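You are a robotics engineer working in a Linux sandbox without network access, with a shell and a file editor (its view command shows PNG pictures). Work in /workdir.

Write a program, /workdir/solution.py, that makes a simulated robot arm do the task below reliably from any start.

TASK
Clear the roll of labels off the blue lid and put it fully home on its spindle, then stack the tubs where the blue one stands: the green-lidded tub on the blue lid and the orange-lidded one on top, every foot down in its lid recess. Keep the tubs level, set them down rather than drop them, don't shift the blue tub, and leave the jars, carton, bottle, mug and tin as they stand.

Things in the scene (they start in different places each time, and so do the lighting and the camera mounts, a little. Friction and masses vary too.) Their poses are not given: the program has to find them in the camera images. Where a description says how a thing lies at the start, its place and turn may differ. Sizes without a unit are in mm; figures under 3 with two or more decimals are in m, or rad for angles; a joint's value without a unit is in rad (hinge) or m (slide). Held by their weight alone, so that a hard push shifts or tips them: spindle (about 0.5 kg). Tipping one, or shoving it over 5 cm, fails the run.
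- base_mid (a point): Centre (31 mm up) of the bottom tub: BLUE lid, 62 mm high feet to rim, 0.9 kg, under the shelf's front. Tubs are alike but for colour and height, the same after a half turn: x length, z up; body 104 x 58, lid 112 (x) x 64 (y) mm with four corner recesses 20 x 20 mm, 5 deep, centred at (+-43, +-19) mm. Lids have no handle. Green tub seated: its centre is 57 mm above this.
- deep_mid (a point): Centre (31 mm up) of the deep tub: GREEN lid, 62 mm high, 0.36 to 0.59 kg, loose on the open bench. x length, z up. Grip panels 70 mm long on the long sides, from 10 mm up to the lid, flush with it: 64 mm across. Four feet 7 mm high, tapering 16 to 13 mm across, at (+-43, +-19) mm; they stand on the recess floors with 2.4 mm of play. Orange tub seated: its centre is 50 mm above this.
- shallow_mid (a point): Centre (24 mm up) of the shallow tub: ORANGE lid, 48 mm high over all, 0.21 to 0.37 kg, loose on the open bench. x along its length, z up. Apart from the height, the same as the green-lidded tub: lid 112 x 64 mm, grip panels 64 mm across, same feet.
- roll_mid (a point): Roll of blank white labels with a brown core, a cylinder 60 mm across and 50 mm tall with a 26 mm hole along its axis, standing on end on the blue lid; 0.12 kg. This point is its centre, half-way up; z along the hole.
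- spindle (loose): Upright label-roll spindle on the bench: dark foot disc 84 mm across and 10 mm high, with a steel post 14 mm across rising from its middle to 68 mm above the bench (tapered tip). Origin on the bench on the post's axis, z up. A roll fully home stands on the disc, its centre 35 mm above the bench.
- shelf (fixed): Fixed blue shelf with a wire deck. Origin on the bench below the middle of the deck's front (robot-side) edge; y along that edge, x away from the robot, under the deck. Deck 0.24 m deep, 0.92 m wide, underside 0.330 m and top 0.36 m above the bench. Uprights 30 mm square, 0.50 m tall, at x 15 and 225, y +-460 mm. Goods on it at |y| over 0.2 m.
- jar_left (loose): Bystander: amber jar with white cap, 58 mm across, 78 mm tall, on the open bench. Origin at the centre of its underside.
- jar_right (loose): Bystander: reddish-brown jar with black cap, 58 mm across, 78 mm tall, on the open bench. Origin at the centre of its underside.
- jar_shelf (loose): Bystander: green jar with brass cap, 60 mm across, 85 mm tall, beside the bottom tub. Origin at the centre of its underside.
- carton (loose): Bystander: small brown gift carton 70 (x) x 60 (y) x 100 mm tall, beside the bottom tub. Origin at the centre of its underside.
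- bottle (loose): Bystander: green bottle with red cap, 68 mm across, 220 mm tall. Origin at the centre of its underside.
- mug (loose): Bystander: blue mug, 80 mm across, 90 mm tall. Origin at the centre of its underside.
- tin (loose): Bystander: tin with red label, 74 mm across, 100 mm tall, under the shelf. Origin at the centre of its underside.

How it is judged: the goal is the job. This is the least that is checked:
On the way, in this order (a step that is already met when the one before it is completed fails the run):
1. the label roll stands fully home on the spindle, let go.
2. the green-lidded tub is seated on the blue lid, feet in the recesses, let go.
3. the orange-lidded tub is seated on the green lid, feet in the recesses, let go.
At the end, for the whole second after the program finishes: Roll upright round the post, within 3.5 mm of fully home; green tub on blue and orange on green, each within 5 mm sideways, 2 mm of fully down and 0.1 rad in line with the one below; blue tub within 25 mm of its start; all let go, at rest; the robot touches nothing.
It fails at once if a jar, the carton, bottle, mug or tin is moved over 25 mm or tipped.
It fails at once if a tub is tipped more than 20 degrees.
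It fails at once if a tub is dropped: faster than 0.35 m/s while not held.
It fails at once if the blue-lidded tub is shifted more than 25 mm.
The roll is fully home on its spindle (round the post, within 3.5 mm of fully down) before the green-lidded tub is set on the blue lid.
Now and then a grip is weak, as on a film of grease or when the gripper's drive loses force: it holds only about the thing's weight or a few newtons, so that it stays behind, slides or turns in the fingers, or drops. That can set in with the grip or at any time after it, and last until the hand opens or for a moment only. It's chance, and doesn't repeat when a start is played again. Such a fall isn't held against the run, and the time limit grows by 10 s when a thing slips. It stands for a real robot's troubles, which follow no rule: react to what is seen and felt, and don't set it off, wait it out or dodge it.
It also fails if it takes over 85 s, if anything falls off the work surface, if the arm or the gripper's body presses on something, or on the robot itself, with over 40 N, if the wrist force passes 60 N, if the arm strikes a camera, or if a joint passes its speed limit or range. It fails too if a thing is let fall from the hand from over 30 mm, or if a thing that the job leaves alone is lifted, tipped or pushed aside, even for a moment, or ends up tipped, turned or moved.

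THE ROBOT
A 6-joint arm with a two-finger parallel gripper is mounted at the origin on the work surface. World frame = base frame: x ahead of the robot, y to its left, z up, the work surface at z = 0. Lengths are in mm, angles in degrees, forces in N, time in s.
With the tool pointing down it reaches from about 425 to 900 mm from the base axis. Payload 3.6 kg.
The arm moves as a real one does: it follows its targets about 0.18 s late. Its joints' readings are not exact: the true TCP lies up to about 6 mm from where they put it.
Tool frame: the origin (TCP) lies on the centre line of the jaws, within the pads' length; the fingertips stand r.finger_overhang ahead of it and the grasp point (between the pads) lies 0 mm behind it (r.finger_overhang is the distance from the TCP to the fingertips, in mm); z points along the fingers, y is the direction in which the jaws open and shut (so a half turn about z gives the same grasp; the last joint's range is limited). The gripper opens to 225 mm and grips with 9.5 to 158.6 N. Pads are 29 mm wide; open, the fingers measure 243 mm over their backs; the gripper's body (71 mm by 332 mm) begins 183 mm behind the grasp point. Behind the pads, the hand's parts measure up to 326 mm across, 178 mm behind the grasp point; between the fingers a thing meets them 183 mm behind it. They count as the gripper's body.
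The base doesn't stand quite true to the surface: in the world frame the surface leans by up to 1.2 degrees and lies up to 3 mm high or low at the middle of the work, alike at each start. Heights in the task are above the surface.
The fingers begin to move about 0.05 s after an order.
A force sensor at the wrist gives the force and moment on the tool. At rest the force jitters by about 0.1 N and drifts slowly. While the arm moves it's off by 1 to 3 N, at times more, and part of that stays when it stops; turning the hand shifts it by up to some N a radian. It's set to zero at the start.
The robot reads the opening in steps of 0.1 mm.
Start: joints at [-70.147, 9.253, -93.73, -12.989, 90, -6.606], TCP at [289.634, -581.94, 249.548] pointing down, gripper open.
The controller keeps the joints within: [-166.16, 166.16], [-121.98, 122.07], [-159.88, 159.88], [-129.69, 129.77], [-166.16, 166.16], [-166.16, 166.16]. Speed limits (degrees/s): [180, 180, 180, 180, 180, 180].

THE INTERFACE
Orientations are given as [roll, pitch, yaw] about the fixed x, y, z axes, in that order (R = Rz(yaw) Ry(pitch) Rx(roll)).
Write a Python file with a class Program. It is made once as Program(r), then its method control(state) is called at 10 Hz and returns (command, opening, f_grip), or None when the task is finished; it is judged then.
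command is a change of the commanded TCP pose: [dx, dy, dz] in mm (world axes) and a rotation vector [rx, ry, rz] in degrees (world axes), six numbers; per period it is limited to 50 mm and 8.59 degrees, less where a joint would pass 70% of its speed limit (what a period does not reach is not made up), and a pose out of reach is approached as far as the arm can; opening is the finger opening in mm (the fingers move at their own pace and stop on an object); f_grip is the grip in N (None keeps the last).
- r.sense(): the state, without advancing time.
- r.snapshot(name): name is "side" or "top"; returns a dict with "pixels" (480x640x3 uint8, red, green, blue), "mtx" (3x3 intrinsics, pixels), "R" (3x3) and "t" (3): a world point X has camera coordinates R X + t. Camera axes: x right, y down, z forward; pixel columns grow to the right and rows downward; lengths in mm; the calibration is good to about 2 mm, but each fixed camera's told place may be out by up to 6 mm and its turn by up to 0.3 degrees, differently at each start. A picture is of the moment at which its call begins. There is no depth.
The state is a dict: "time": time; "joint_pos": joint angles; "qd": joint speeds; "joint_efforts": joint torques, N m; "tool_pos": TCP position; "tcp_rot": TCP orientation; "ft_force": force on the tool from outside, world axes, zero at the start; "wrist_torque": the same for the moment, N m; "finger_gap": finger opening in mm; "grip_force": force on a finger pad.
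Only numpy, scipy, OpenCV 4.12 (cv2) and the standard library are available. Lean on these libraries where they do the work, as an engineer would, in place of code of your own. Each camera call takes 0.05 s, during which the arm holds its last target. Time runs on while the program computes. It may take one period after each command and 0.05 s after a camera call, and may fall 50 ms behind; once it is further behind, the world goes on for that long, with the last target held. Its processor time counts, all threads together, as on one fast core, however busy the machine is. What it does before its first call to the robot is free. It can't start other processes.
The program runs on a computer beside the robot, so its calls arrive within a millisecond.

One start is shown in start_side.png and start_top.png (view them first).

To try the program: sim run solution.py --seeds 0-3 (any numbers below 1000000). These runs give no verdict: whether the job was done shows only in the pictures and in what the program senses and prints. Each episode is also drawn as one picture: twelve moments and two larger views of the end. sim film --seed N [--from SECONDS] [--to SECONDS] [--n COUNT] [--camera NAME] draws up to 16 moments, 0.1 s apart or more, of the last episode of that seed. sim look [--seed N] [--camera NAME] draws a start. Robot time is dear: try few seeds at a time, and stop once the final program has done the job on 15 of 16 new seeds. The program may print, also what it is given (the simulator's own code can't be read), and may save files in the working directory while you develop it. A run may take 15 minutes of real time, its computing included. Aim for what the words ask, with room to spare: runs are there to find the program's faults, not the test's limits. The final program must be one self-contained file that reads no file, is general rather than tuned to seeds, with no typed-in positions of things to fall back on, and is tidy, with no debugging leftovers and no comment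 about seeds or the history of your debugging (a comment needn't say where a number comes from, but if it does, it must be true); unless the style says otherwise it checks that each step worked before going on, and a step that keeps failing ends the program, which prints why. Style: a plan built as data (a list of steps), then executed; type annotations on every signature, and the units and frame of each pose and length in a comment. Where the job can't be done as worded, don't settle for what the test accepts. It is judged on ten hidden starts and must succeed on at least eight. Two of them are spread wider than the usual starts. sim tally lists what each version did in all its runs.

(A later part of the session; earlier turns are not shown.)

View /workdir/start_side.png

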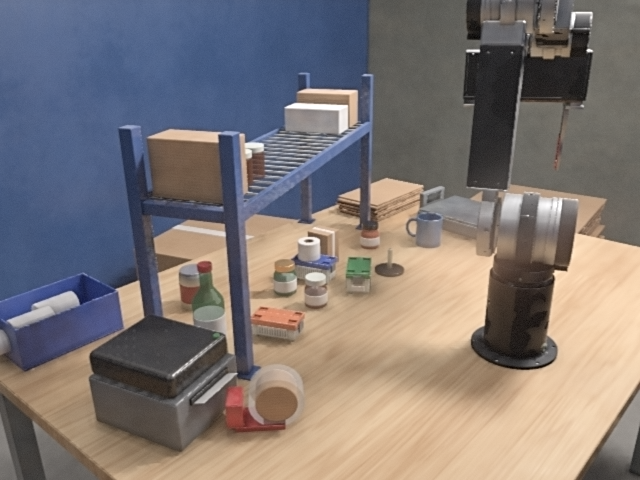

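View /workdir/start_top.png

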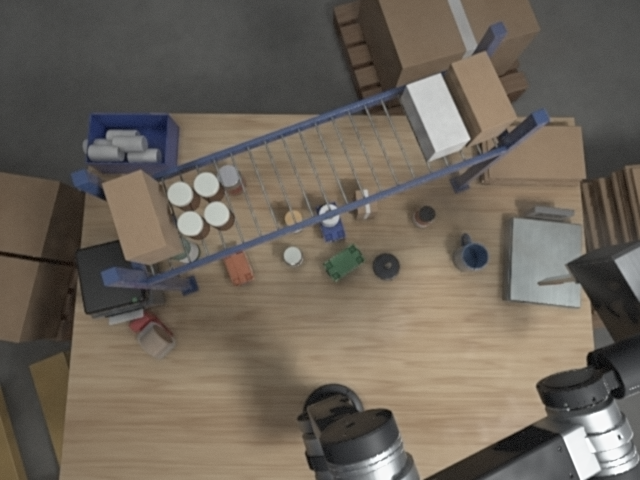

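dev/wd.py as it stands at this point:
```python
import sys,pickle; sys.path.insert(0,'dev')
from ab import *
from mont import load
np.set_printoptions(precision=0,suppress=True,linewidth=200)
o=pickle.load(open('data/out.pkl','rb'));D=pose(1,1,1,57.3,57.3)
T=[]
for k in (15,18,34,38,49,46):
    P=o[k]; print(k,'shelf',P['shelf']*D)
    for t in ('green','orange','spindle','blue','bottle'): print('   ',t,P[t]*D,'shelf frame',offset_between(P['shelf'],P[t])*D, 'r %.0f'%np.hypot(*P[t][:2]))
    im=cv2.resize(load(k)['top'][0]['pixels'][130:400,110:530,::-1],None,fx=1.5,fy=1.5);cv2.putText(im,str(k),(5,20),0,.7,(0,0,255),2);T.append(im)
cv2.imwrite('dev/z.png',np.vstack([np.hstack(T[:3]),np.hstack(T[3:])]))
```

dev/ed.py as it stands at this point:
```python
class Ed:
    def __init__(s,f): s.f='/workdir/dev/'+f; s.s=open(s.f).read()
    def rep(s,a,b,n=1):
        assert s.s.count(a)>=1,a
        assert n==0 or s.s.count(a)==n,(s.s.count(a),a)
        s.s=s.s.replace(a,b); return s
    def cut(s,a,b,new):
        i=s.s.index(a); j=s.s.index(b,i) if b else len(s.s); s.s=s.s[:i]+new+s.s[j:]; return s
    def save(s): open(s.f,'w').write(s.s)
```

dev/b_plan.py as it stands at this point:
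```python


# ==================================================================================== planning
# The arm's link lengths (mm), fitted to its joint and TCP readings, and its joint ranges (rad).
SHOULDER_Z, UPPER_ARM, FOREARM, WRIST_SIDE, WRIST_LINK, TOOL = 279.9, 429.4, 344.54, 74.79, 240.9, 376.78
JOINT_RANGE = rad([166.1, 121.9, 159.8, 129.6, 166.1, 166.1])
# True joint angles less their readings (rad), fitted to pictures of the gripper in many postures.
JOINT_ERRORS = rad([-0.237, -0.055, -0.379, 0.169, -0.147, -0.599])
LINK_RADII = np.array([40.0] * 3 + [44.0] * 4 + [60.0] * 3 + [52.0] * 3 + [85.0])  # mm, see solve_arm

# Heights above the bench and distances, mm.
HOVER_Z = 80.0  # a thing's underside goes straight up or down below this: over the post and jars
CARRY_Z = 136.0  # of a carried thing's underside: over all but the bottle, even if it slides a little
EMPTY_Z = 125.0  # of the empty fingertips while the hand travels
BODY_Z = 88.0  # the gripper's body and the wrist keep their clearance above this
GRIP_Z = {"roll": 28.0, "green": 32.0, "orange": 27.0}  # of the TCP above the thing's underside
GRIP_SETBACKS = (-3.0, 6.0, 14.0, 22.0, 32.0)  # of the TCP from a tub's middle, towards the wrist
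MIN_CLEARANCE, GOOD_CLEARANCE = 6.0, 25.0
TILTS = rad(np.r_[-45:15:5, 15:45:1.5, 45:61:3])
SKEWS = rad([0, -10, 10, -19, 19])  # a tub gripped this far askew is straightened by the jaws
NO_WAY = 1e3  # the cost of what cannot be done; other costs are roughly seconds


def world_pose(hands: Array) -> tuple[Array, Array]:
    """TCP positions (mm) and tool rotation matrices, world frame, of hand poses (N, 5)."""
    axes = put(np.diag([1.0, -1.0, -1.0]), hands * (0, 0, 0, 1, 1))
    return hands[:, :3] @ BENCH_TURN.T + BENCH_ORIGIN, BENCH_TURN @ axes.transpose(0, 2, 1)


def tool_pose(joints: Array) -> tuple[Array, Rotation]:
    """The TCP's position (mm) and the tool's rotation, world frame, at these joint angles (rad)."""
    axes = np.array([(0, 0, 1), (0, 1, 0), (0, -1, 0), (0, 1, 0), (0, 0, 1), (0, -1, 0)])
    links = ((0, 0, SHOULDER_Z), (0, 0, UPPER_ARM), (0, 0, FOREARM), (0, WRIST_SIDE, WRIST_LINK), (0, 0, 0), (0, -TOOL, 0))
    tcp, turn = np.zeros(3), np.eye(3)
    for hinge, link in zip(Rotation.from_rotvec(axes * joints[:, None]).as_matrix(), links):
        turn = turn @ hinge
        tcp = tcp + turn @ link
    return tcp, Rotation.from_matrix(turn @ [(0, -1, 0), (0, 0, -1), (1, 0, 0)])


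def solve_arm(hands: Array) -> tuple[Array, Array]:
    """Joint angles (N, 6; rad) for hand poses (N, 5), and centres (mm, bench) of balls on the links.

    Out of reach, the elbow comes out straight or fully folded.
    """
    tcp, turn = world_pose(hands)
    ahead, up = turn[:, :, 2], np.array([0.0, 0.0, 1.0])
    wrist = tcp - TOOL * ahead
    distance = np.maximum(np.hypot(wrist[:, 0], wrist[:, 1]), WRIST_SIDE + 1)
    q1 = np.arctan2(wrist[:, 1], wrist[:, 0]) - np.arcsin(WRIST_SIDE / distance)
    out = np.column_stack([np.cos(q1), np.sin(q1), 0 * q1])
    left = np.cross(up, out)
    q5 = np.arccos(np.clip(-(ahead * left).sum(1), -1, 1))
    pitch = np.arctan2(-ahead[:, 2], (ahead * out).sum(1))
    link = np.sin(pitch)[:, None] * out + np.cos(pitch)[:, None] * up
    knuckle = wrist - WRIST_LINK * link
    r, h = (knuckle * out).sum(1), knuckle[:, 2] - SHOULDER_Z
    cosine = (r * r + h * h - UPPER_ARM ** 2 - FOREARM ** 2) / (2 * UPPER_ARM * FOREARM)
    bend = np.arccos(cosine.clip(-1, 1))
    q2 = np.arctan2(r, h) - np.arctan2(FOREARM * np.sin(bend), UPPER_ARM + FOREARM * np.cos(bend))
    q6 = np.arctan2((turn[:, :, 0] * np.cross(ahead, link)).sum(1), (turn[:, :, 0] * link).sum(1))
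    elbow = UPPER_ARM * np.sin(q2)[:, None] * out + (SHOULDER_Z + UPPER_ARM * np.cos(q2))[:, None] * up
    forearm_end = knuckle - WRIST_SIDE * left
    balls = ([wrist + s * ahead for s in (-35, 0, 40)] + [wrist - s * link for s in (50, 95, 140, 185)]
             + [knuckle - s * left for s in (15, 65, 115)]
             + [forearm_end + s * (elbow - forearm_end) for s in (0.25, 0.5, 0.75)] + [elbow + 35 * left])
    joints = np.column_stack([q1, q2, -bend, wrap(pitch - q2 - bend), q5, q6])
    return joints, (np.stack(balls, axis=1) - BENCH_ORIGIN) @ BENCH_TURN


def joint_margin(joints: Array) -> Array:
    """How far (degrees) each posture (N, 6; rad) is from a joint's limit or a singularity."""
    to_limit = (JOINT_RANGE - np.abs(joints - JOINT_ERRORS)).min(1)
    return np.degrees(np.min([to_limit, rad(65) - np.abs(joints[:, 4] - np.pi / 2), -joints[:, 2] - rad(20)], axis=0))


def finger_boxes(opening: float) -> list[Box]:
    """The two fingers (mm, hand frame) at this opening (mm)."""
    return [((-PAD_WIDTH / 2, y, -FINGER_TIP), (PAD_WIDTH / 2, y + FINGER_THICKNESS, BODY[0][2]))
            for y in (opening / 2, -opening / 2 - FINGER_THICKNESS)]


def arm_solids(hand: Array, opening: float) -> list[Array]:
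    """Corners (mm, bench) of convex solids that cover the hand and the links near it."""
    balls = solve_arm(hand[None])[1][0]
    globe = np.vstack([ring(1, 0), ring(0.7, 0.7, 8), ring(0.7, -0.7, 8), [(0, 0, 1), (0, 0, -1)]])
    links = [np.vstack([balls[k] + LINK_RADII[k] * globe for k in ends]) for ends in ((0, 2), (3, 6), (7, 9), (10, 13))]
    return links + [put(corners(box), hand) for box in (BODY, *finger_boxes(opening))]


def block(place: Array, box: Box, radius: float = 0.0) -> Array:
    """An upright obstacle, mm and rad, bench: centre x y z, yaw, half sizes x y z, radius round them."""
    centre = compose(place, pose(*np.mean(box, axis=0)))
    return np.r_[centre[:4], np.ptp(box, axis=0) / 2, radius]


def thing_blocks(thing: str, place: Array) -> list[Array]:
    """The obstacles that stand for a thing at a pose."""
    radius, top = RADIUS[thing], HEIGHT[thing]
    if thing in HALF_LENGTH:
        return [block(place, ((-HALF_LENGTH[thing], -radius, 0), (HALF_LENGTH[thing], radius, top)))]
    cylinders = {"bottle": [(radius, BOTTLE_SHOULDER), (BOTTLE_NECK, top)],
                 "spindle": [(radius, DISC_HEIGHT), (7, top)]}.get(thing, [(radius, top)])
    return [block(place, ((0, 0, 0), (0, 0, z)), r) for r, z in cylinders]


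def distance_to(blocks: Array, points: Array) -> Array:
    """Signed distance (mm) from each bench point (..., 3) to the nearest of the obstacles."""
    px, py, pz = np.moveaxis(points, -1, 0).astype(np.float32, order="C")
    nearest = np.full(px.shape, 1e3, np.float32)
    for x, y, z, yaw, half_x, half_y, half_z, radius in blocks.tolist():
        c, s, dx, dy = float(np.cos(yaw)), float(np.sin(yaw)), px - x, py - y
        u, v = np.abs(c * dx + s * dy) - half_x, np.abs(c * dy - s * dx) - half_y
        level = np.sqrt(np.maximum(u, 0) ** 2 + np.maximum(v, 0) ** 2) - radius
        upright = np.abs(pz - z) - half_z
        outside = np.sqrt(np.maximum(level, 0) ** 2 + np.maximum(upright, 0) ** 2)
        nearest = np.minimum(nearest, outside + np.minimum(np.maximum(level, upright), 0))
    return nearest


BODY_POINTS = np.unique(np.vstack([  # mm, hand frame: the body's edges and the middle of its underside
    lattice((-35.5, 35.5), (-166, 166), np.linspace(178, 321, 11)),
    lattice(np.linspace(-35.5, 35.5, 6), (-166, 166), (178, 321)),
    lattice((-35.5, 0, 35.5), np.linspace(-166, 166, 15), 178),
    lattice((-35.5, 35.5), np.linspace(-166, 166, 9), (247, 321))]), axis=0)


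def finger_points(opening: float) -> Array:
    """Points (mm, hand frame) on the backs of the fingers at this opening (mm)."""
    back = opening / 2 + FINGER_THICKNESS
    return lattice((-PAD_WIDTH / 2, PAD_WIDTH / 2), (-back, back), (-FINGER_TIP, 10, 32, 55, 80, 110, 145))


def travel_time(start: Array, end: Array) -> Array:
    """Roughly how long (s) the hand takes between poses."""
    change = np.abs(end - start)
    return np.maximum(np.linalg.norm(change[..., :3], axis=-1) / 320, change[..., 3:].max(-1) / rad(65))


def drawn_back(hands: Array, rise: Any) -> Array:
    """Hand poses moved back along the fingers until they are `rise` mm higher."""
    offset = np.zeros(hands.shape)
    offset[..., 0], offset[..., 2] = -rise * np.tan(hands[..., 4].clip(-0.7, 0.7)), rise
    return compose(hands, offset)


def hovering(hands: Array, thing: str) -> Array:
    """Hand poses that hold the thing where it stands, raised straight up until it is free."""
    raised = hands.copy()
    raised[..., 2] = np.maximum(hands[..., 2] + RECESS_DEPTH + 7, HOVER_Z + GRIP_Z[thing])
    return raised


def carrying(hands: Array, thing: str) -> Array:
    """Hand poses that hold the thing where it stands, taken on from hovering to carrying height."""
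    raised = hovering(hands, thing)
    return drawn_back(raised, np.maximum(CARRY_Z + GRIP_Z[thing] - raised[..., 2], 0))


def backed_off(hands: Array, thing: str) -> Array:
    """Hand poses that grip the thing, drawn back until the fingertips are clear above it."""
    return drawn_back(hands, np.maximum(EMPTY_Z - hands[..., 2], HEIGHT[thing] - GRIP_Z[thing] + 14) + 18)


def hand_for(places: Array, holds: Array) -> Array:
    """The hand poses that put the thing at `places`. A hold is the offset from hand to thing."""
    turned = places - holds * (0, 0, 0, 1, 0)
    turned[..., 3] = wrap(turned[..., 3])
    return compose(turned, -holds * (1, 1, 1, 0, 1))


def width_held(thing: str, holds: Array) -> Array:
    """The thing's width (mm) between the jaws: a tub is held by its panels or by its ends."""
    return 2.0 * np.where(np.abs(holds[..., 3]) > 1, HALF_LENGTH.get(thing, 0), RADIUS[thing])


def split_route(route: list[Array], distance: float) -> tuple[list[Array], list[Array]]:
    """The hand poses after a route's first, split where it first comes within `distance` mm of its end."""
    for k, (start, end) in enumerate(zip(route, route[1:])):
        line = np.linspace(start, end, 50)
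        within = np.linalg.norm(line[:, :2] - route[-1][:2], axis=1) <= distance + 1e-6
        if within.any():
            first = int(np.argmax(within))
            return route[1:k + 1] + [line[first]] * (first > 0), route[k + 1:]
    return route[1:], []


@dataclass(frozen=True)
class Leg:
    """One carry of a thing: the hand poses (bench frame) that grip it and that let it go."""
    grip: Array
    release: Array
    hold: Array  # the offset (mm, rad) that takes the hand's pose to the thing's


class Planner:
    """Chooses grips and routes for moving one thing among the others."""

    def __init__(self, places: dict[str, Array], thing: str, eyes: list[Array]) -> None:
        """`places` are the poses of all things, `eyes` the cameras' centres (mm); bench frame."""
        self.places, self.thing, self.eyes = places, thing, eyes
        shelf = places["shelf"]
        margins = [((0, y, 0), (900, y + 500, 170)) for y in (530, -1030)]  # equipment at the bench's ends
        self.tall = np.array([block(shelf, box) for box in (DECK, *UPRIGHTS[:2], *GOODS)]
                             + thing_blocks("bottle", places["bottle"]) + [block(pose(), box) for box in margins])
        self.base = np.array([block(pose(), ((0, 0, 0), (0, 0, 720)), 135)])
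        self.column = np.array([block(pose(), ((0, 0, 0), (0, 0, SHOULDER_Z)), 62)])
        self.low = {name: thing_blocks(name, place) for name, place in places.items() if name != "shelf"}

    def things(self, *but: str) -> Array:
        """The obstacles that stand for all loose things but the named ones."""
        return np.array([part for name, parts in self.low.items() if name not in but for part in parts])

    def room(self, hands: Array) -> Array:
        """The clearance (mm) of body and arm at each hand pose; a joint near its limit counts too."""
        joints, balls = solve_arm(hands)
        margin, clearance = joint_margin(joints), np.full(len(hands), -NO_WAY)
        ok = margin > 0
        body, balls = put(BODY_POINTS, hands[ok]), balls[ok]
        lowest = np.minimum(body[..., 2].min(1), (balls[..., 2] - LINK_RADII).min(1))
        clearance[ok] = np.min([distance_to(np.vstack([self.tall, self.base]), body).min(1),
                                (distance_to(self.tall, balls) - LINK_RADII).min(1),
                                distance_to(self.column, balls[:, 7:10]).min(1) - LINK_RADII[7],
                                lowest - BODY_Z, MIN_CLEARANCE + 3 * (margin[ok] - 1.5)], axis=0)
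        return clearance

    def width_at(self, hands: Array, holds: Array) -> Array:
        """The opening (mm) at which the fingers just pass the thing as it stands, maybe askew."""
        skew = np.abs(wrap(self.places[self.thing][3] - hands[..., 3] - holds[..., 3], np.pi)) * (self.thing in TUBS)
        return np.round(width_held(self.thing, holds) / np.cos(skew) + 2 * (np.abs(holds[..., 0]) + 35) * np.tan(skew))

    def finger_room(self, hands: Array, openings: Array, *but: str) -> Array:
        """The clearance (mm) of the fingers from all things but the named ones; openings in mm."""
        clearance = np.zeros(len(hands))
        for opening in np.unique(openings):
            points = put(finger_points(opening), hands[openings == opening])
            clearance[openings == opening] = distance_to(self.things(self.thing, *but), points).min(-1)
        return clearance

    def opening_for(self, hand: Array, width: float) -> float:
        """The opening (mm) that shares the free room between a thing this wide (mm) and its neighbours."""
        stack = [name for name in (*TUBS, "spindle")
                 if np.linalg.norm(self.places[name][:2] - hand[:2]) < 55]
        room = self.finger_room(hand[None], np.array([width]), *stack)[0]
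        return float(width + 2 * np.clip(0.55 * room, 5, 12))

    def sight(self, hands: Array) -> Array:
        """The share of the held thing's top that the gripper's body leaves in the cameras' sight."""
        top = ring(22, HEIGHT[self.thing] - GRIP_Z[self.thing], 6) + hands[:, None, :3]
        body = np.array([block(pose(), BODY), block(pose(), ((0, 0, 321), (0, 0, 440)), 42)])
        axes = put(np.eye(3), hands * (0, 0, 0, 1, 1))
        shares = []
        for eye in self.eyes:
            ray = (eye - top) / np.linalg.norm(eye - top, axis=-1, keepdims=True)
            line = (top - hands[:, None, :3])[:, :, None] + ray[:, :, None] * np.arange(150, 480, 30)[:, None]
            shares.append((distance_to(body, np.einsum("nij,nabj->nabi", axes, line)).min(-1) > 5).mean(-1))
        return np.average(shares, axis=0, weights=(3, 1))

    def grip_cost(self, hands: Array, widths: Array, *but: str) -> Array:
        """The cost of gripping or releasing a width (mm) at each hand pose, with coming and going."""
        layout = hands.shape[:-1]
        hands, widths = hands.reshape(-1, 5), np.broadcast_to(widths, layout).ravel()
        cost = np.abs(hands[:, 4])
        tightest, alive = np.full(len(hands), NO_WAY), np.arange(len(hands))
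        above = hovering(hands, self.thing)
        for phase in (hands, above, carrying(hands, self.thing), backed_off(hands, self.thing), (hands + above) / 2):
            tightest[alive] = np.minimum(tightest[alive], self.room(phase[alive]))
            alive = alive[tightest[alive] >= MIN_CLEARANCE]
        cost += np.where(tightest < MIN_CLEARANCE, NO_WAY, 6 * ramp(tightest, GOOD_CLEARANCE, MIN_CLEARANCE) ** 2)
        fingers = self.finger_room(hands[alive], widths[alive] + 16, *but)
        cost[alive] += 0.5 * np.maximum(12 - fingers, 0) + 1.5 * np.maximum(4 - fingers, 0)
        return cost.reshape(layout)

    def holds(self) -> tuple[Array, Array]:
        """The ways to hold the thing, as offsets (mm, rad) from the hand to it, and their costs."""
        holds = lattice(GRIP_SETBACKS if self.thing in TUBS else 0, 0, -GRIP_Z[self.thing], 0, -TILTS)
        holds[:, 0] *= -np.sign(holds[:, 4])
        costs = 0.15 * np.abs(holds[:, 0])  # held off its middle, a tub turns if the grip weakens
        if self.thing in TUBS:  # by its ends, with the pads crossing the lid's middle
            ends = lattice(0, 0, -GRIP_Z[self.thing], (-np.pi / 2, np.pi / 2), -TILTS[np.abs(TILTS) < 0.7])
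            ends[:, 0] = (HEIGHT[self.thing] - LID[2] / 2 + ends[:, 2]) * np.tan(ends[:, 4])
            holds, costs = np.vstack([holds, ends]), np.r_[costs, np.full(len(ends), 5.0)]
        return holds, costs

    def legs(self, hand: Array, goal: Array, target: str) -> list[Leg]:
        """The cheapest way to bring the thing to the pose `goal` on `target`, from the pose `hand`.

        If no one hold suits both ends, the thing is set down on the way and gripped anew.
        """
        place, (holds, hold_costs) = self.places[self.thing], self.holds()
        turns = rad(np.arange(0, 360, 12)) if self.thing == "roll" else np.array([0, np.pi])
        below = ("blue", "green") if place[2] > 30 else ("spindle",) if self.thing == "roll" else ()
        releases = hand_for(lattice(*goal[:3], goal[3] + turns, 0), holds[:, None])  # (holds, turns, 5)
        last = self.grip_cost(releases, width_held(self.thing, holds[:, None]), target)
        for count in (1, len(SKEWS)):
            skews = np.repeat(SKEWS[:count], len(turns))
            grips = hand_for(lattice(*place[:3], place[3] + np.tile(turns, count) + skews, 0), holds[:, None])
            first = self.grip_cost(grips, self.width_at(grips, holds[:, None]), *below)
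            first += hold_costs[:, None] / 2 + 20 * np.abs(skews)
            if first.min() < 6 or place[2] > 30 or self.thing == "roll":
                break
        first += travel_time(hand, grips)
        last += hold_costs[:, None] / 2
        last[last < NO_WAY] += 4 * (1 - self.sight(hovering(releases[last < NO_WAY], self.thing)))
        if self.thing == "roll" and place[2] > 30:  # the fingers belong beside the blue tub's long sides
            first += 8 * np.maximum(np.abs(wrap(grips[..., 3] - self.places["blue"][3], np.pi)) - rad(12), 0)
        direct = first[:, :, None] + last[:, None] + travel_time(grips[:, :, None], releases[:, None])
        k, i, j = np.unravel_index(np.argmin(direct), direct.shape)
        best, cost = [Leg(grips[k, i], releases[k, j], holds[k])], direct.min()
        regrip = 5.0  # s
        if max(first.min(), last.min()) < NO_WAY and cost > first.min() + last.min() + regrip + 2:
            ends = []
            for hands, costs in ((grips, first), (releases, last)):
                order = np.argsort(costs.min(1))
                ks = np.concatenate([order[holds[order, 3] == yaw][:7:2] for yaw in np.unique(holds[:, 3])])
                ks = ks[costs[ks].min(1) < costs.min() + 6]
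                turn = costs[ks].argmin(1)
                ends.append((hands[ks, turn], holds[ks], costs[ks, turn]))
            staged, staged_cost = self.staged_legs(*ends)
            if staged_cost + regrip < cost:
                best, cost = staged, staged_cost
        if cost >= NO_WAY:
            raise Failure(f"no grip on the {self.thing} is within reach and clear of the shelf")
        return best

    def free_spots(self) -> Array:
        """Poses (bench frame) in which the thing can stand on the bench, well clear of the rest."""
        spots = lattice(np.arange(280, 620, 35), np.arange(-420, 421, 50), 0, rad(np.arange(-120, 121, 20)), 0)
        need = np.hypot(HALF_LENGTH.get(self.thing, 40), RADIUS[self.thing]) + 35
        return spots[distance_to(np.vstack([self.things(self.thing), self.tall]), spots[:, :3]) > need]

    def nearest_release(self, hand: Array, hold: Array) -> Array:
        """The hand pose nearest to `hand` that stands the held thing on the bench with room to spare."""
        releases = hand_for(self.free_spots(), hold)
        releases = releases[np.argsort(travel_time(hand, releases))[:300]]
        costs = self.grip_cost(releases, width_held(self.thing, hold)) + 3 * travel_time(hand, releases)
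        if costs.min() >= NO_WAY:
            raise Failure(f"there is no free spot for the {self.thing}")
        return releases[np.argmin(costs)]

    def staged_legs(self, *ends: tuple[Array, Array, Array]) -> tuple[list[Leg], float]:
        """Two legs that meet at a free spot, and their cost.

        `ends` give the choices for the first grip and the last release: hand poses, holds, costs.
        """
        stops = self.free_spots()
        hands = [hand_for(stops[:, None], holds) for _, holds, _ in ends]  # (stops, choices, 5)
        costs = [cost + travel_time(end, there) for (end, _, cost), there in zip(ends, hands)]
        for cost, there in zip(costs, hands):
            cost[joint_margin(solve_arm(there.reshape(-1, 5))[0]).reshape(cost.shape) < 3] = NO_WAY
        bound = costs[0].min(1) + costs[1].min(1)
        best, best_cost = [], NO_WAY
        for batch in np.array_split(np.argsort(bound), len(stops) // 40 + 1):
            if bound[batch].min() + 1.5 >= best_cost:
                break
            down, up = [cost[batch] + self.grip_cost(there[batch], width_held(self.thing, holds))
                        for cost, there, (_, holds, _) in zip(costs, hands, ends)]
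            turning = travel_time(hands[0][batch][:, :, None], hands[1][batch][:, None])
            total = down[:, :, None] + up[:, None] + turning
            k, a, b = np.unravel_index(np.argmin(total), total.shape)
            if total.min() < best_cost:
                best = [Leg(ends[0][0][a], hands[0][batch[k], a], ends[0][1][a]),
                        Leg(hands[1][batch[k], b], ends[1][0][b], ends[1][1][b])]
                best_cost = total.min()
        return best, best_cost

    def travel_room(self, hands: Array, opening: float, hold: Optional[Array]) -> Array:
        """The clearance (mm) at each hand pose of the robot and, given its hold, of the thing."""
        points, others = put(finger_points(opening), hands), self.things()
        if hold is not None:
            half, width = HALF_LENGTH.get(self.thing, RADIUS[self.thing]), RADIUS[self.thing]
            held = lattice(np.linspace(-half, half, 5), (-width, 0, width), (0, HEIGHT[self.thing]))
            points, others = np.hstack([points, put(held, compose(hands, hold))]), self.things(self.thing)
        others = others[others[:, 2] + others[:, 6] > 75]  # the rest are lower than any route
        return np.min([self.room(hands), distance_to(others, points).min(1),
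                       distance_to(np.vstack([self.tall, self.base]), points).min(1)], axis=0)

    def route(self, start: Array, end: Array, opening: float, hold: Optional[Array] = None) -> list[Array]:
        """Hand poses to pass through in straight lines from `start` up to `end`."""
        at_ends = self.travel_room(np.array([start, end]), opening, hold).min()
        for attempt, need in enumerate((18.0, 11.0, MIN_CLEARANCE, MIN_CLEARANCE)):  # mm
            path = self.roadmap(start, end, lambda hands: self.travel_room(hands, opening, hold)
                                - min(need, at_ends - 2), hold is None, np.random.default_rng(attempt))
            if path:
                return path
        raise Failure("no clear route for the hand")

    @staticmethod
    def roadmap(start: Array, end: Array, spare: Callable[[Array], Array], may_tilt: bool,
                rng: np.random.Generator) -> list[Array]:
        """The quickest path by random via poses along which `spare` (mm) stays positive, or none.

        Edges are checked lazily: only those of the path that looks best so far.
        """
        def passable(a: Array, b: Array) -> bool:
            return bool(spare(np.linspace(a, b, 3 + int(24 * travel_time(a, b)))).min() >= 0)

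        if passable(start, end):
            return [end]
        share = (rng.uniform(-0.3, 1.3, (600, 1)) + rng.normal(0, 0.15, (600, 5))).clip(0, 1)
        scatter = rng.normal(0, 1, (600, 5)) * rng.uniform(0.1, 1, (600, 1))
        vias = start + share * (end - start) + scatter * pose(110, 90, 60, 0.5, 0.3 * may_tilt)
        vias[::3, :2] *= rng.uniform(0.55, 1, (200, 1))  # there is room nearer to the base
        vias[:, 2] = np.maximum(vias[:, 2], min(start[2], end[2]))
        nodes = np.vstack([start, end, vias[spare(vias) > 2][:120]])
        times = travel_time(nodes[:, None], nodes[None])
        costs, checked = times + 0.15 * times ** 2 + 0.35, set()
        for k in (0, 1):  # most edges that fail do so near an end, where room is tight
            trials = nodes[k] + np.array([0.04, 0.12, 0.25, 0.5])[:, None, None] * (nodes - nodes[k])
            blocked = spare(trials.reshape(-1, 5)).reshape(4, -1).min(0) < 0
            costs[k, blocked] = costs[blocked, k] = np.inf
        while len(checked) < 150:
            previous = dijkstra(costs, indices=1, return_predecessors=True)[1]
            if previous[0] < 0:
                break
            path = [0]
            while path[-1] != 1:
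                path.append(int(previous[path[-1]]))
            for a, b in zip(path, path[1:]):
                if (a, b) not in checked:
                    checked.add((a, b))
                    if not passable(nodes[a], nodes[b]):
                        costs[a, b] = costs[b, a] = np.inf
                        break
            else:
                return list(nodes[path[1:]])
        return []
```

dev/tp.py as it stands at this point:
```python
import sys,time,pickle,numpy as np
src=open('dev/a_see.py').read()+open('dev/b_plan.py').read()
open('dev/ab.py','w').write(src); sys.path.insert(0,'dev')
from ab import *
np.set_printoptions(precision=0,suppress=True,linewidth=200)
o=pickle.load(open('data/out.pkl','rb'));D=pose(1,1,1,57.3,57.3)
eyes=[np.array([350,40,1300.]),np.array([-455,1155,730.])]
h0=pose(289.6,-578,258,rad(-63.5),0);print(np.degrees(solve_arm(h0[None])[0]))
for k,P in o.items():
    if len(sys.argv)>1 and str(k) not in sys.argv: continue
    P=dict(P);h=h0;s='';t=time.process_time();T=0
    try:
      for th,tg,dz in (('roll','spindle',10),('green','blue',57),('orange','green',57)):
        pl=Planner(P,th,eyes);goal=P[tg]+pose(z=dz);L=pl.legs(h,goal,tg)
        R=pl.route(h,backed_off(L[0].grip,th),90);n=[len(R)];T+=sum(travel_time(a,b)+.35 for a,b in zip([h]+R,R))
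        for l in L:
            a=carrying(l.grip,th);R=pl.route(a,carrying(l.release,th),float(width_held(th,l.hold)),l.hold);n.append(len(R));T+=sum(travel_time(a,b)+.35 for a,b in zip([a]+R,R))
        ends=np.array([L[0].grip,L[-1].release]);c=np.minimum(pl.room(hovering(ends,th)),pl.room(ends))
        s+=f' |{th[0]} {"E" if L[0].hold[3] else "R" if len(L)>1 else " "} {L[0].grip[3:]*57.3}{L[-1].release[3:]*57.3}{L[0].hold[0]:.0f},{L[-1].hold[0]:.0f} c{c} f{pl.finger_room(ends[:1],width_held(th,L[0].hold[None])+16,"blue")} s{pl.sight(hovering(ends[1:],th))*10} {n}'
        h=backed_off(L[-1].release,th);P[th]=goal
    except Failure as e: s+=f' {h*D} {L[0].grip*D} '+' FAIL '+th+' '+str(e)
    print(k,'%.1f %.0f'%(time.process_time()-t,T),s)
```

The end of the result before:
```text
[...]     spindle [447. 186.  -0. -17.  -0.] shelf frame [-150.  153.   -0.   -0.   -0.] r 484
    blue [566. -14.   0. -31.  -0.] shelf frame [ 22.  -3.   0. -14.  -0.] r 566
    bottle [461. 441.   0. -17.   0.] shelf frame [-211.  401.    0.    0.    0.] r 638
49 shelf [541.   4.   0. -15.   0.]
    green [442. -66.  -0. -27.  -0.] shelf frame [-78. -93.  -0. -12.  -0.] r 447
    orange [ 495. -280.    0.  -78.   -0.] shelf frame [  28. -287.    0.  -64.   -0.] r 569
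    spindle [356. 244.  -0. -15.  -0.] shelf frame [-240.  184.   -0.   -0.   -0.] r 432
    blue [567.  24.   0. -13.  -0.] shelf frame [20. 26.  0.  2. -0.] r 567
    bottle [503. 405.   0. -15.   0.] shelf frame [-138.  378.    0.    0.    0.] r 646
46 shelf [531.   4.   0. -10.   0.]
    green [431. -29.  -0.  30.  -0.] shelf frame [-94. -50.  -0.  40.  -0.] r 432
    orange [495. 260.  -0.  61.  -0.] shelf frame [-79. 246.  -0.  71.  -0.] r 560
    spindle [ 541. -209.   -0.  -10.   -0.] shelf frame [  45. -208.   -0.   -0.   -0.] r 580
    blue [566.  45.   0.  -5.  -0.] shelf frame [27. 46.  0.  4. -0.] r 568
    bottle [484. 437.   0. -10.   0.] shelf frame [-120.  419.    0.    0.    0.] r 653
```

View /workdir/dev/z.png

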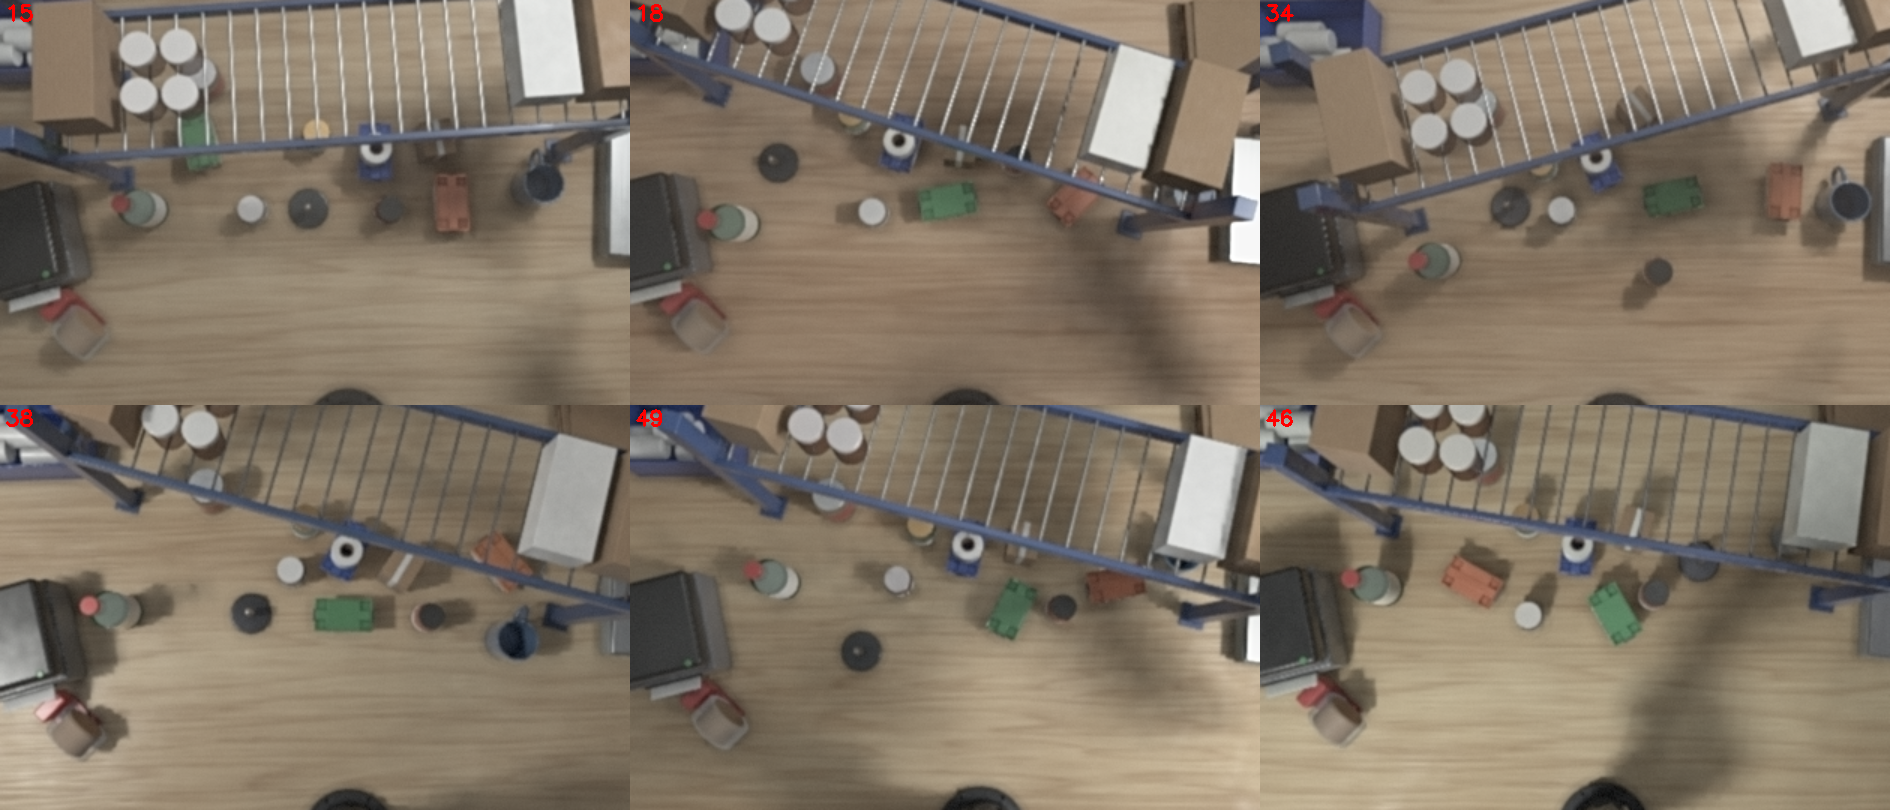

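```bash
cd /workdir; export OMP_NUM_THREADS=1 OPENBLAS_NUM_THREADS=1; cat > dev/wd2.py <<'E'
import sys,pickle; sys.path.insert(0,'dev')
from ab import *
np.set_printoptions(precision=0,suppress=True,linewidth=200)
o=pickle.load(open('data/out.pkl','rb'));D=pose(1,1,1,57.3,57.3)
eyes=[np.array([350,40,1300.]),np.array([-455,1155,730.])]
def parts(pl,h):
    h=h[None];j,b=solve_arm(h);body=put(BODY_POINTS,h)
    return dict(jm=joint_margin(j)[0],tall=distance_to(pl.tall,body).min(),base=distance_to(pl.base,body).min(),balls=(distance_to(pl.tall,b)-LINK_RADII).min(),col=distance_to(pl.column,b[:,7:10]).min()-60,low=min(body[...,2].min(),(b[...,2]-LINK_RADII).min())-BODY_Z)
for k,th in ((15,'green'),(18,'orange'),(34,'roll'),(38,'orange'),(49,'orange')):
    P=o[k];pl=Planner(P,th,eyes);place=P[th] if th!='roll' else P['spindle']+pose(z=10)
    print('==',k,th)
    for kind,yaw,sks in (('side',0,(0,)),('side',0,(-10,10,-19,19)),('side',0,(-28,28)),('end',np.pi/2,(0,)),('end',np.pi/2,(-8,8,-15,15))) if th!='roll' else (('roll',0,np.arange(-90,90,4)),):
        H=lattice((-3,6,14,22,32,38) if kind=='side' else (0,8,16) if kind=='end' else (0,),0,-GRIP_Z[th],yaw,-rad(np.arange(-72,73,1.5)));H[:,0]*=-np.sign(H[:,4])
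        G=hand_for(lattice(*place[:3],place[3]+np.r_[rad(sks),rad(sks)+np.pi],0),H[:,None]);HH=np.repeat(H,G.shape[1],0);G=G.reshape(-1,5)
        R=np.array([pl.room(p) for p in (G,G+pose(z=20),hovering(G,th),carrying(G,th),backed_off(G,th))])
        for n in (2,3,5):
            i=R[:n].min(0).argmax()
            if R[:n,i].min()>0: print(kind,sks[-1],'phases',n,G[i]*D,HH[i,0],R[:,i],{a:int(b) for a,b in parts(pl,G[i]).items()})
    if th!='roll':
        P2=dict(P);P2['green']=P['blue']+pose(z=57);goal=P['blue']+pose(z=57 if th=='green' else 114)
        pl=Planner(P2 if th=='orange' else P,th,eyes);H,c=pl.holds();R=hand_for(lattice(*goal[:3],goal[3]+np.array([0,np.pi]),0),H[:,None]);print('release cost',pl.grip_cost(R,64,'green','blue').min())
E
python3 dev/wd2.py
```

```text
== 15 green
side 0 phases 2 [574. 286.  32.  13.  26.] 22.0 [ 1.  1.  0.  0. 17.] {'jm': 11, 'tall': 1, 'base': 318, 'balls': 50, 'col': 139, 'low': 89}
side 19 phases 2 [ 582.  290.   32. -177.  -20.] -14.0 [1. 1. 0. 0. 7.] {'jm': 6, 'tall': 1, 'base': 329, 'balls': 12, 'col': 182, 'low': 99}
side 19 phases 3 [ 558.  289.   32. -177.  -27.] -38.0 [ 1.  1. 15. 30. 34.] {'jm': 8, 'tall': 0, 'base': 270, 'balls': 77, 'col': 131, 'low': 86}
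side 19 phases 5 [ 558.  289.   32. -177.  -27.] -38.0 [ 1.  1. 15. 30. 34.] {'jm': 8, 'tall': 0, 'base': 270, 'balls': 77, 'col': 131, 'low': 86}
end 15 phases 2 [596. 291.  32. -92. -57.] -0.0 [ 11.  14. -42. -40. -40.] {'jm': 8, 'tall': 93, 'base': 284, 'balls': 33, 'col': 222, 'low': 11}
release cost 0.29538426025489906
== 18 orange
side 19 phases 2 [ 445. -201.   27.  -28.   14.] 38.0 [ 8. 10.  0.  0. 15.] {'jm': 2, 'tall': 16, 'base': 242, 'balls': 47, 'col': 53, 'low': 103}
side 19 phases 3 [ 445. -201.   27.  -28.   15.] 38.0 [ 3.  6.  2.  6. 23.] {'jm': 0, 'tall': 23, 'base': 234, 'balls': 55, 'col': 41, 'low': 101}
side 19 phases 5 [ 445. -201.   27.  -28.   15.] 38.0 [ 3.  6.  2.  6. 23.] {'jm': 0, 'tall': 23, 'base': 234, 'balls': 55, 'col': 41, 'low': 101}
side 28 phases 2 [ 443. -206.   27.  -19.   12.] 38.0 [14. 16. 16. 20. 34.] {'jm': 4, 'tall': 16, 'base': 249, 'balls': 40, 'col': 65, 'low': 105}
side 28 phases 3 [ 443. -206.   27.  -19.   12.] 38.0 [14. 16. 16. 20. 34.] {'jm': 4, 'tall': 16, 'base': 249, 'balls': 40, 'col': 65, 'low': 105}
side 28 phases 5 [ 443. -206.   27.  -19.   12.] 38.0 [14. 16. 16. 20. 34.] {'jm': 4, 'tall': 16, 'base': 249, 'balls': 40, 'col': 65, 'low': 105}
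end 0 phases 2 [ 467. -229.   27. -137.  -56.] -16.0 [ 1.  4.  4. 51. 45.] {'jm': 15, 'tall': 1, 'base': 184, 'balls': 74, 'col': 177, 'low': 10}
end 0 phases 3 [ 467. -229.   27. -137.  -56.] -16.0 [ 1.  4.  4. 51. 45.] {'jm': 15, 'tall': 1, 'base': 184, 'balls': 74, 'col': 177, 'low': 10}
end 0 phases 5 [ 467. -229.   27. -137.  -56.] -16.0 [ 1.  4.  4. 51. 45.] {'jm': 15, 'tall': 1, 'base': 184, 'balls': 74, 'col': 177, 'low': 10}
end 15 phases 2 [ 465. -226.   27. -152.  -54.] -16.0 [14. 15. 20. 44. 52.] {'jm': 4, 'tall': 20, 'base': 116, 'balls': 139, 'col': 56, 'low': 14}
end 15 phases 3 [ 465. -226.   27. -152.  -54.] -16.0 [14. 15. 20. 44. 52.] {'jm': 4, 'tall': 20, 'base': 116, 'balls': 139, 'col': 56, 'low': 14}
end 15 phases 5 [ 465. -226.   27. -152.  -54.] -16.0 [14. 15. 20. 44. 52.] {'jm': 4, 'tall': 20, 'base': 116, 'balls': 139, 'col': 56, 'low': 14}
release cost 0.2879793265790644
== 34 roll
roll 86 phases 2 [466. 214.  38. -91. -50.] -0.0 [39. 37.  0.  0.  0.] {'jm': 14, 'tall': 56, 'base': 159, 'balls': 60, 'col': 128, 'low': 38}
roll 86 phases 3 [466. 214.  38. -99. -57.] -0.0 [17. 27. 17.  0.  0.] {'jm': 7, 'tall': 87, 'base': 123, 'balls': 124, 'col': 81, 'low': 17}
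roll 86 phases 5 [ 466.  214.   38. -179.  -18.] -0.0 [ 1.  1.  1.  9. 23.] {'jm': 3, 'tall': 1, 'base': 202, 'balls': 72, 'col': 59, 'low': 108}
== 38 orange
side 28 phases 2 [ 535. -322.   27.   70.  -57.] 3.0 [  6.   9. -44. -40. -40.] {'jm': 10, 'tall': 98, 'base': 311, 'balls': 26, 'col': 284, 'low': 6}
release cost 1.1841396153336725
== 49 orange
side 0 phases 2 [ 488. -243.   27.  102.  -39.] -38.0 [ 8. 11.  0.  0.  0.] {'jm': 2, 'tall': 31, 'base': 148, 'balls': 52, 'col': 81, 'low': 54}
side 19 phases 2 [ 494. -242.   27.   92.  -48.] -38.0 [32. 29.  0.  0.  0.] {'jm': 14, 'tall': 61, 'base': 185, 'balls': 34, 'col': 120, 'low': 31}
side 19 phases 3 [ 496. -283.   27.   92.  -56.] 3.0 [11. 31. 12.  0.  0.] {'jm': 9, 'tall': 91, 'base': 185, 'balls': 56, 'col': 122, 'low': 10}
side 28 phases 2 [ 495. -283.   27.   74.  -56.] 3.0 [ 11.  10. -40. -40. -40.] {'jm': 11, 'tall': 91, 'base': 253, 'balls': 29, 'col': 221, 'low': 10}
side 28 phases 3 [ 496. -277.   27. -106.  -48.] 3.0 [ 1.  1.  1.  0. 14.] {'jm': 31, 'tall': 1, 'base': 319, 'balls': 4, 'col': 393, 'low': 31}
end 0 phases 2 [ 480. -283.   27. -168.  -42.] -16.0 [ 5.  5.  5. 25. 24.] {'jm': 2, 'tall': 5, 'base': 135, 'balls': 154, 'col': 42, 'low': 47}
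end 0 phases 3 [ 480. -283.   27. -168.  -42.] -16.0 [ 5.  5.  5. 25. 24.] {'jm': 2, 'tall': 5, 'base': 135, 'balls': 154, 'col': 42, 'low': 47}
end 0 phases 5 [ 480. -283.   27. -168.  -42.] -16.0 [ 5.  5.  5. 25. 24.] {'jm': 2, 'tall': 5, 'base': 135, 'balls': 154, 'col': 42, 'low': 47}
end 15 phases 2 [ 480. -286.   27. -160.  -53.] -16.0 [ 6.  7.  7. 41. 47.] {'jm': 5, 'tall': 6, 'base': 141, 'balls': 126, 'col': 65, 'low': 19}
end 15 phases 3 [ 480. -286.   27. -160.  -53.] -16.0 [ 6.  7.  7. 41. 47.] {'jm': 5, 'tall': 6, 'base': 141, 'balls': 126, 'col': 65, 'low': 19}
end 15 phases 5 [ 480. -286.   27. -160.  -53.] -16.0 [ 6.  7.  7. 41. 47.] {'jm': 5, 'tall': 6, 'base': 141, 'balls': 126, 'col': 65, 'low': 19}
release cost 0.3043784063786752
```

```bash
cd /workdir; export OMP_NUM_THREADS=1 OPENBLAS_NUM_THREADS=1; python3 - <<'E'
import sys; sys.path.insert(0,'/workdir/dev')
from ed import Ed
e=Ed('b_plan.py')
e.rep("(-3.0, 6.0, 14.0, 22.0, 32.0)","(-3.0, 6.0, 14.0, 22.0, 30.0, 37.0)")
e.rep("SKEWS = rad([0, -10, 10, -19, 19])","SKEWS = rad([0, -10, 10, -19, 19, -27, 27])")
e.rep("costs = 0.15 * np.abs(holds[:, 0])  # held","costs = 0.011 * holds[:, 0] ** 2 + 0.04 * np.abs(holds[:, 0])  # held")
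e.cut("        above = hovering(hands, self.thing)\n","        fingers = self.finger_room(hands[alive]",'''        above = hovering(hands, self.thing)
        for phase in (hands, above, (hands + above) / 2):
            tightest[alive] = np.minimum(tightest[alive], self.room(phase[alive]))
            alive = alive[tightest[alive] >= MIN_CLEARANCE]
        higher = self.headroom(hands[alive])
        stays_low = (higher < MIN_CLEARANCE) & (hands[alive, 2] < HEIGHT["blue"])
        tightest[alive] = np.where(stays_low, tightest[alive], np.minimum(tightest[alive], higher))
        cost[alive] += 16 * stays_low
        cost += 5 * ramp(tightest, GOOD_CLEARANCE, MIN_CLEARANCE) ** 2 + 9 * ramp(tightest, 15, MIN_CLEARANCE)
        cost[tightest < MIN_CLEARANCE] = NO_WAY
''')
e.rep('''    def width_at(self''','''    def headroom(self, hands: Array) -> Array:
        """The clearance (mm) with which the hand, loaded or empty, can rise from each gripping pose."""
        return np.minimum(self.room(carrying(hands, self.thing)), self.room(backed_off(hands, self.thing)))

    def way_in(self, hand: Array, loaded: bool) -> Array:
        """The hand pose from which a gripping pose is come at, and to which it is left.

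        Where the shelf leaves no headroom, the hand comes and goes at hovering height.
        """
        if hand[2] < HEIGHT["blue"] and self.headroom(hand[None])[0] < MIN_CLEARANCE:
            return hovering(hand, self.thing)
        return carrying(hand, self.thing) if loaded else backed_off(hand, self.thing)

    def width_at(self''')
e.rep("""        vias[:, 2] = np.maximum(""","""        vias[1:240:6] = start + scatter[1:240:6] * pose(90, 90, 50, 0.15, 0.15 * may_tilt)
        vias[4:240:6] = end + scatter[4:240:6] * pose(90, 90, 50, 0.15, 0.15 * may_tilt)
        vias[:, 2] = np.maximum(""")
e.save()
e=Ed('tp.py')
e.rep("backed_off(L[0].grip,th)","pl.way_in(L[0].grip,False)").rep("carrying(l.grip,th)","pl.way_in(l.grip,True)").rep("carrying(l.release,th)","pl.way_in(l.release,True)").rep("backed_off(L[-1].release,th)","pl.way_in(L[-1].release,False)")
e.save()
E
python3 dev/tp.py > dev/tp.txt; grep -E '^(11|13|15|18|34|38|41|46|48|49|50|53|54|58|59|45|56|57|39|40) |FAIL' dev/tp.txt; python3 - <<'E'
import sys,pickle; sys.path.insert(0,'/workdir/dev')
from ab import *
np.set_printoptions(precision=0,suppress=True,linewidth=200)
P=pickle.load(open('/workdir/data/out.pkl','rb'))[38];pl=Planner(P,'roll',[]);h=pose(289.6,-578,258,rad(-63.5),0)
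for d in (pose(),pose(-30),pose(0,30),pose(z=40),pose(-30,30),pose(yaw=-.2),pose(yaw=.2),pose(-80,80),pose(-60,150)):
    x=(h+d)[None];j,b=solve_arm(x);print(d,pl.travel_room(x,90,None),joint_margin(j),[int(distance_to(t[None],put(BODY_POINTS,x)).min()) for t in pl.tall],[int(distance_to(t[None],put(finger_points(90),x)).min()) for t in pl.tall])
E
```

```text
11 1.3 2  [ 290. -578.  258.  -64.    0.] [603.  -1.  90.  46.  44.]  FAIL roll no clear route for the hand
13 1.3 12  |r   [-7. 24.][17. 24.]0,0 c[24. 23.] f[31.] s[8.] [2, 1] |g   [28. 33.][-17.  33.]6,6 c[12. 18.] f[14.] s[10.] [2, 2] |o R [4. 0.][-17.  36.]0,-3 c[39. 24.] f[14.] s[10.] [1, 1, 1]
15 0.2 6  |r R [ 2. 23.][2. 0.]0,-0 c[25. 39.] f[48.] s[2.] [1, 2, 1] [453.  71. 143.   2.   0.] [563. -67.  90.   2.  23.]  FAIL green no grip on the green is within reach and clear of the shelf
18 0.5 13  |r   [-16.  21.][-18.  21.]0,0 c[26. 21.] f[37.] s[10.] [3, 1] |g R [-80.  54.][-18.  32.]6,-3 c[20. 37.] f[27.] s[10.] [1, 1, 1] |o R [-20.  15.][-18.  27.]22,-3 c[10. 24.] f[57.] s[10.] [2, 1, 1]
34 0.7 11  |r   [62. 60.][87. 60.]0,0 c[24.  8.] f[48.] s[10.] [1, 2] |g E [11.  0.][28. 26.]-0,14 c[37. 12.] f[122.] s[10.] [2, 1, 1] |o   [-6. 29.][28. 29.]22,22 c[25. 11.] f[20.] s[10.] [2, 1]
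35 1.8 10  |r   [ 3. 23.][ 3. 23.]0,0 c[24. 27.] f[38.] s[10.] [1, 1] |g E [ 5. 10.][16. 35.]-4,-3 c[35. 37.] f[47.] s[10.] [1, 1, 1] [ 625. -111.  151.   16.   35.] [522. 342.  27. -30.  10.]  FAIL orange no clear route for the hand
38 1.5 0  [ 290. -578.  258.  -64.    0.] [558.  -9.  90. -17.  20.]  FAIL roll no clear route for the hand
39 0.3 12  |r   [ 1. 27.][11. 27.]0,0 c[24. 30.] f[23.] s[10.] [1, 1] |g R [20.  0.][-10.  32.]0,-3 c[56. 29.] f[24.] s[10.] [1, 1, 2] |o R [40. 24.][-10.  35.]-3,6 c[25. 24.] f[29.] s[10.] [2, 1, 1]
40 0.3 11  |r   [-2. 24.][70. 24.]0,0 c[24. 29.] f[18.] s[10.] [1, 1] |g   [-11.  32.][-6. 32.]-3,-3 c[20. 39.] f[70.] s[10.] [2, 1] |o   [-48.  24.][-6. 24.]14,14 c[23. 13.] f[66.] s[6.] [2, 1]
41 0.2 11  |r   [ 6. 23.][-5. 23.]0,0 c[21. 25.] f[39.] s[10.] [1, 1] |g R [13.  0.][ 9. 26.]0,-3 c[29. 21.] f[49.] s[8.] [1, 1, 1] |o E [-5. 10.][ 9. 27.]-3,6 c[23. 19.] f[84.] s[10.] [2, 1, 1]
45 0.3 12  |r   [ 2. 29.][13. 29.]0,0 c[38. 21.] f[29.] s[10.] [1, 1] |g E [-30.  17.][10. 33.]-7,-3 c[24. 28.] f[88.] s[10.] [2, 1, 1] |o R [11.  0.][10. 39.]0,-3 c[36. 25.] f[37.] s[10.] [1, 1, 1]
46 1.9 10  |r   [-13.  26.][-10.  26.]0,0 c[20. 15.] f[30.] s[9.] [2, 2] |g E [-33.   5.][-5. 26.]-2,-3 c[12. 19.] f[36.] s[9.] [1, 1, 2] [540.  47. 151.  -5.  26.] [498. 259.  27. -29.  10.]  FAIL orange no clear route for the hand
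48 0.4 14  |r R [ 7. 26.][9. 0.]0,-0 c[18. 27.] f[31.] s[2.] [1, 2, 1] |g E [3. 0.][10. 21.]-0,6 c[40. 22.] f[116.] s[6.] [1, 1, 2] |o R [-26.  15.][10. 26.]-3,6 c[19. 18.] f[51.] s[10.] [2, 1, 2]
49 0.8 16  |r   [-14.  21.][-51.  21.]0,0 c[26. 33.] f[31.] s[10.] [2, 1] |g R [-27.   5.][-13.  24.]-3,-3 c[24. 25.] f[20.] s[8.] [1, 1, 2] |o E [-15.  26.][-13.  27.]-7,-3 c[ 8. 22.] f[24.] s[10.] [2, 2, 2]
50 0.2 12  |r   [-4. 23.][-17.  23.]0,0 c[21. 17.] f[38.] s[9.] [1, 1] |g R [31.  5.][10. 30.]-3,6 c[36. 15.] f[56.] s[10.] [1, 1, 1] |o R [68. 51.][10. 30.]6,30 c[23. 16.] f[12.] s[10.] [2, 1, 2]
53 0.2 12  |r   [ 6. 24.][32. 24.]0,0 c[19. 40.] f[37.] s[10.] [1, 1] |g   [18. 23.][15. 23.]6,6 c[20. 16.] f[73.] s[8.] [3, 2] |o E [28.  5.][-165.  -25.]-1,-14 c[20. 17.] f[47.] s[10.] [1, 1, 1]
54 0.3 12  |r   [-9. 23.][-23.  23.]0,0 c[24. 24.] f[39.] s[10.] [2, 1] |g R [-76.  54.][-3. 24.]14,14 c[20. 14.] f[39.] s[8.] [1, 1, 1] |o   [29. 26.][-3. 26.]22,22 c[19. 14.] f[60.] s[10.] [2, 2]
56 0.3 10  |r   [ 2. 23.][60. 23.]0,0 c[24. 36.] f[37.] s[10.] [1, 1] |g   [43. 26.][ 5. 26.]6,6 c[26. 25.] f[67.] s[6.] [1, 1] |o R [37. 18.][ 5. 35.]14,-3 c[15. 26.] f[59.] s[10.] [2, 1, 1]
57 0.3 11  |r   [ 3. 26.][ 1. 26.]0,0 c[29. 42.] f[32.] s[10.] [1, 1] |g   [34. 27.][-2. 27.]6,6 c[20. 33.] f[21.] s[6.] [2, 1] |o R [71.  0.][-2. 36.]-0,-3 c[25. 34.] f[51.] s[10.] [2, 1, 1]
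58 1.6 5  |r   [26. 27.][49. 27.]0,0 c[25. 25.] f[30.] s[10.] [1, 1] [ 425. -148.  143.   49.   27.] [452. 361.  32.  28.  23.]  FAIL green no clear route for the hand
59 0.8 11  |r   [-8. 26.][-80.  26.]0,0 c[27. 25.] f[35.] s[10.] [1, 1] |g R [-88.  48.][-19.  30.]-3,6 c[22. 17.] f[38.] s[10.] [1, 1, 1] |o R [9. 0.][-19.  35.]0,6 c[43. 15.] f[56.] s[10.] [2, 1, 2]
[0. 0. 0. 0. 0.] [8.] [65.] [79, 8, 928, 683, 38, 922, 922, 1000, 266] [125, 111, 1000, 778, 145, 960, 973, 1000, 77]
[-30.   0.   0.   0.   0.] [20.] [65.] [83, 20, 937, 692, 53, 923, 924, 1000, 266] [146, 133, 1000, 789, 167, 964, 978, 1000, 77]
[ 0. 30.  0.  0.  0.] [0.] [63.] [76, 0, 899, 654, 11, 893, 893, 1000, 266] [104, 92, 993, 750, 125, 930, 944, 1000, 77]
[ 0.  0. 40.  0.  0.] [8.] [65.] [118, 8, 928, 683, 38, 934, 932, 1000, 306] [125, 111, 1000, 778, 145, 964, 975, 1000, 117]
[-30.  30.   0.   0.   0.] [9.] [61.] [77, 9, 908, 664, 37, 895, 895, 1000, 266] [128, 118, 1000, 762, 149, 935, 948, 1000, 77]
[ 0.  0.  0. -0.  0.] [33.] [65.] [88, 33, 950, 705, 60, 948, 949, 1000, 266] [128, 114, 1000, 784, 147, 968, 981, 1000, 77]
[0. 0. 0. 0. 0.] [0.] [65.] [77, 0, 912, 667, 33, 900, 900, 1000, 266] [125, 112, 1000, 774, 145, 954, 967, 1000, 77]
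[-80.  80.   0.   0.   0.] [33.] [52.] [85, 33, 879, 637, 60, 853, 852, 959, 266] [153, 145, 978, 740, 174, 896, 909, 993, 77]
[-60. 150.   0.   0.   0.] [49.] [46.] [83, 49, 806, 565, 49, 785, 782, 892, 266] [130, 129, 907, 670, 147, 823, 836, 924, 100]
```

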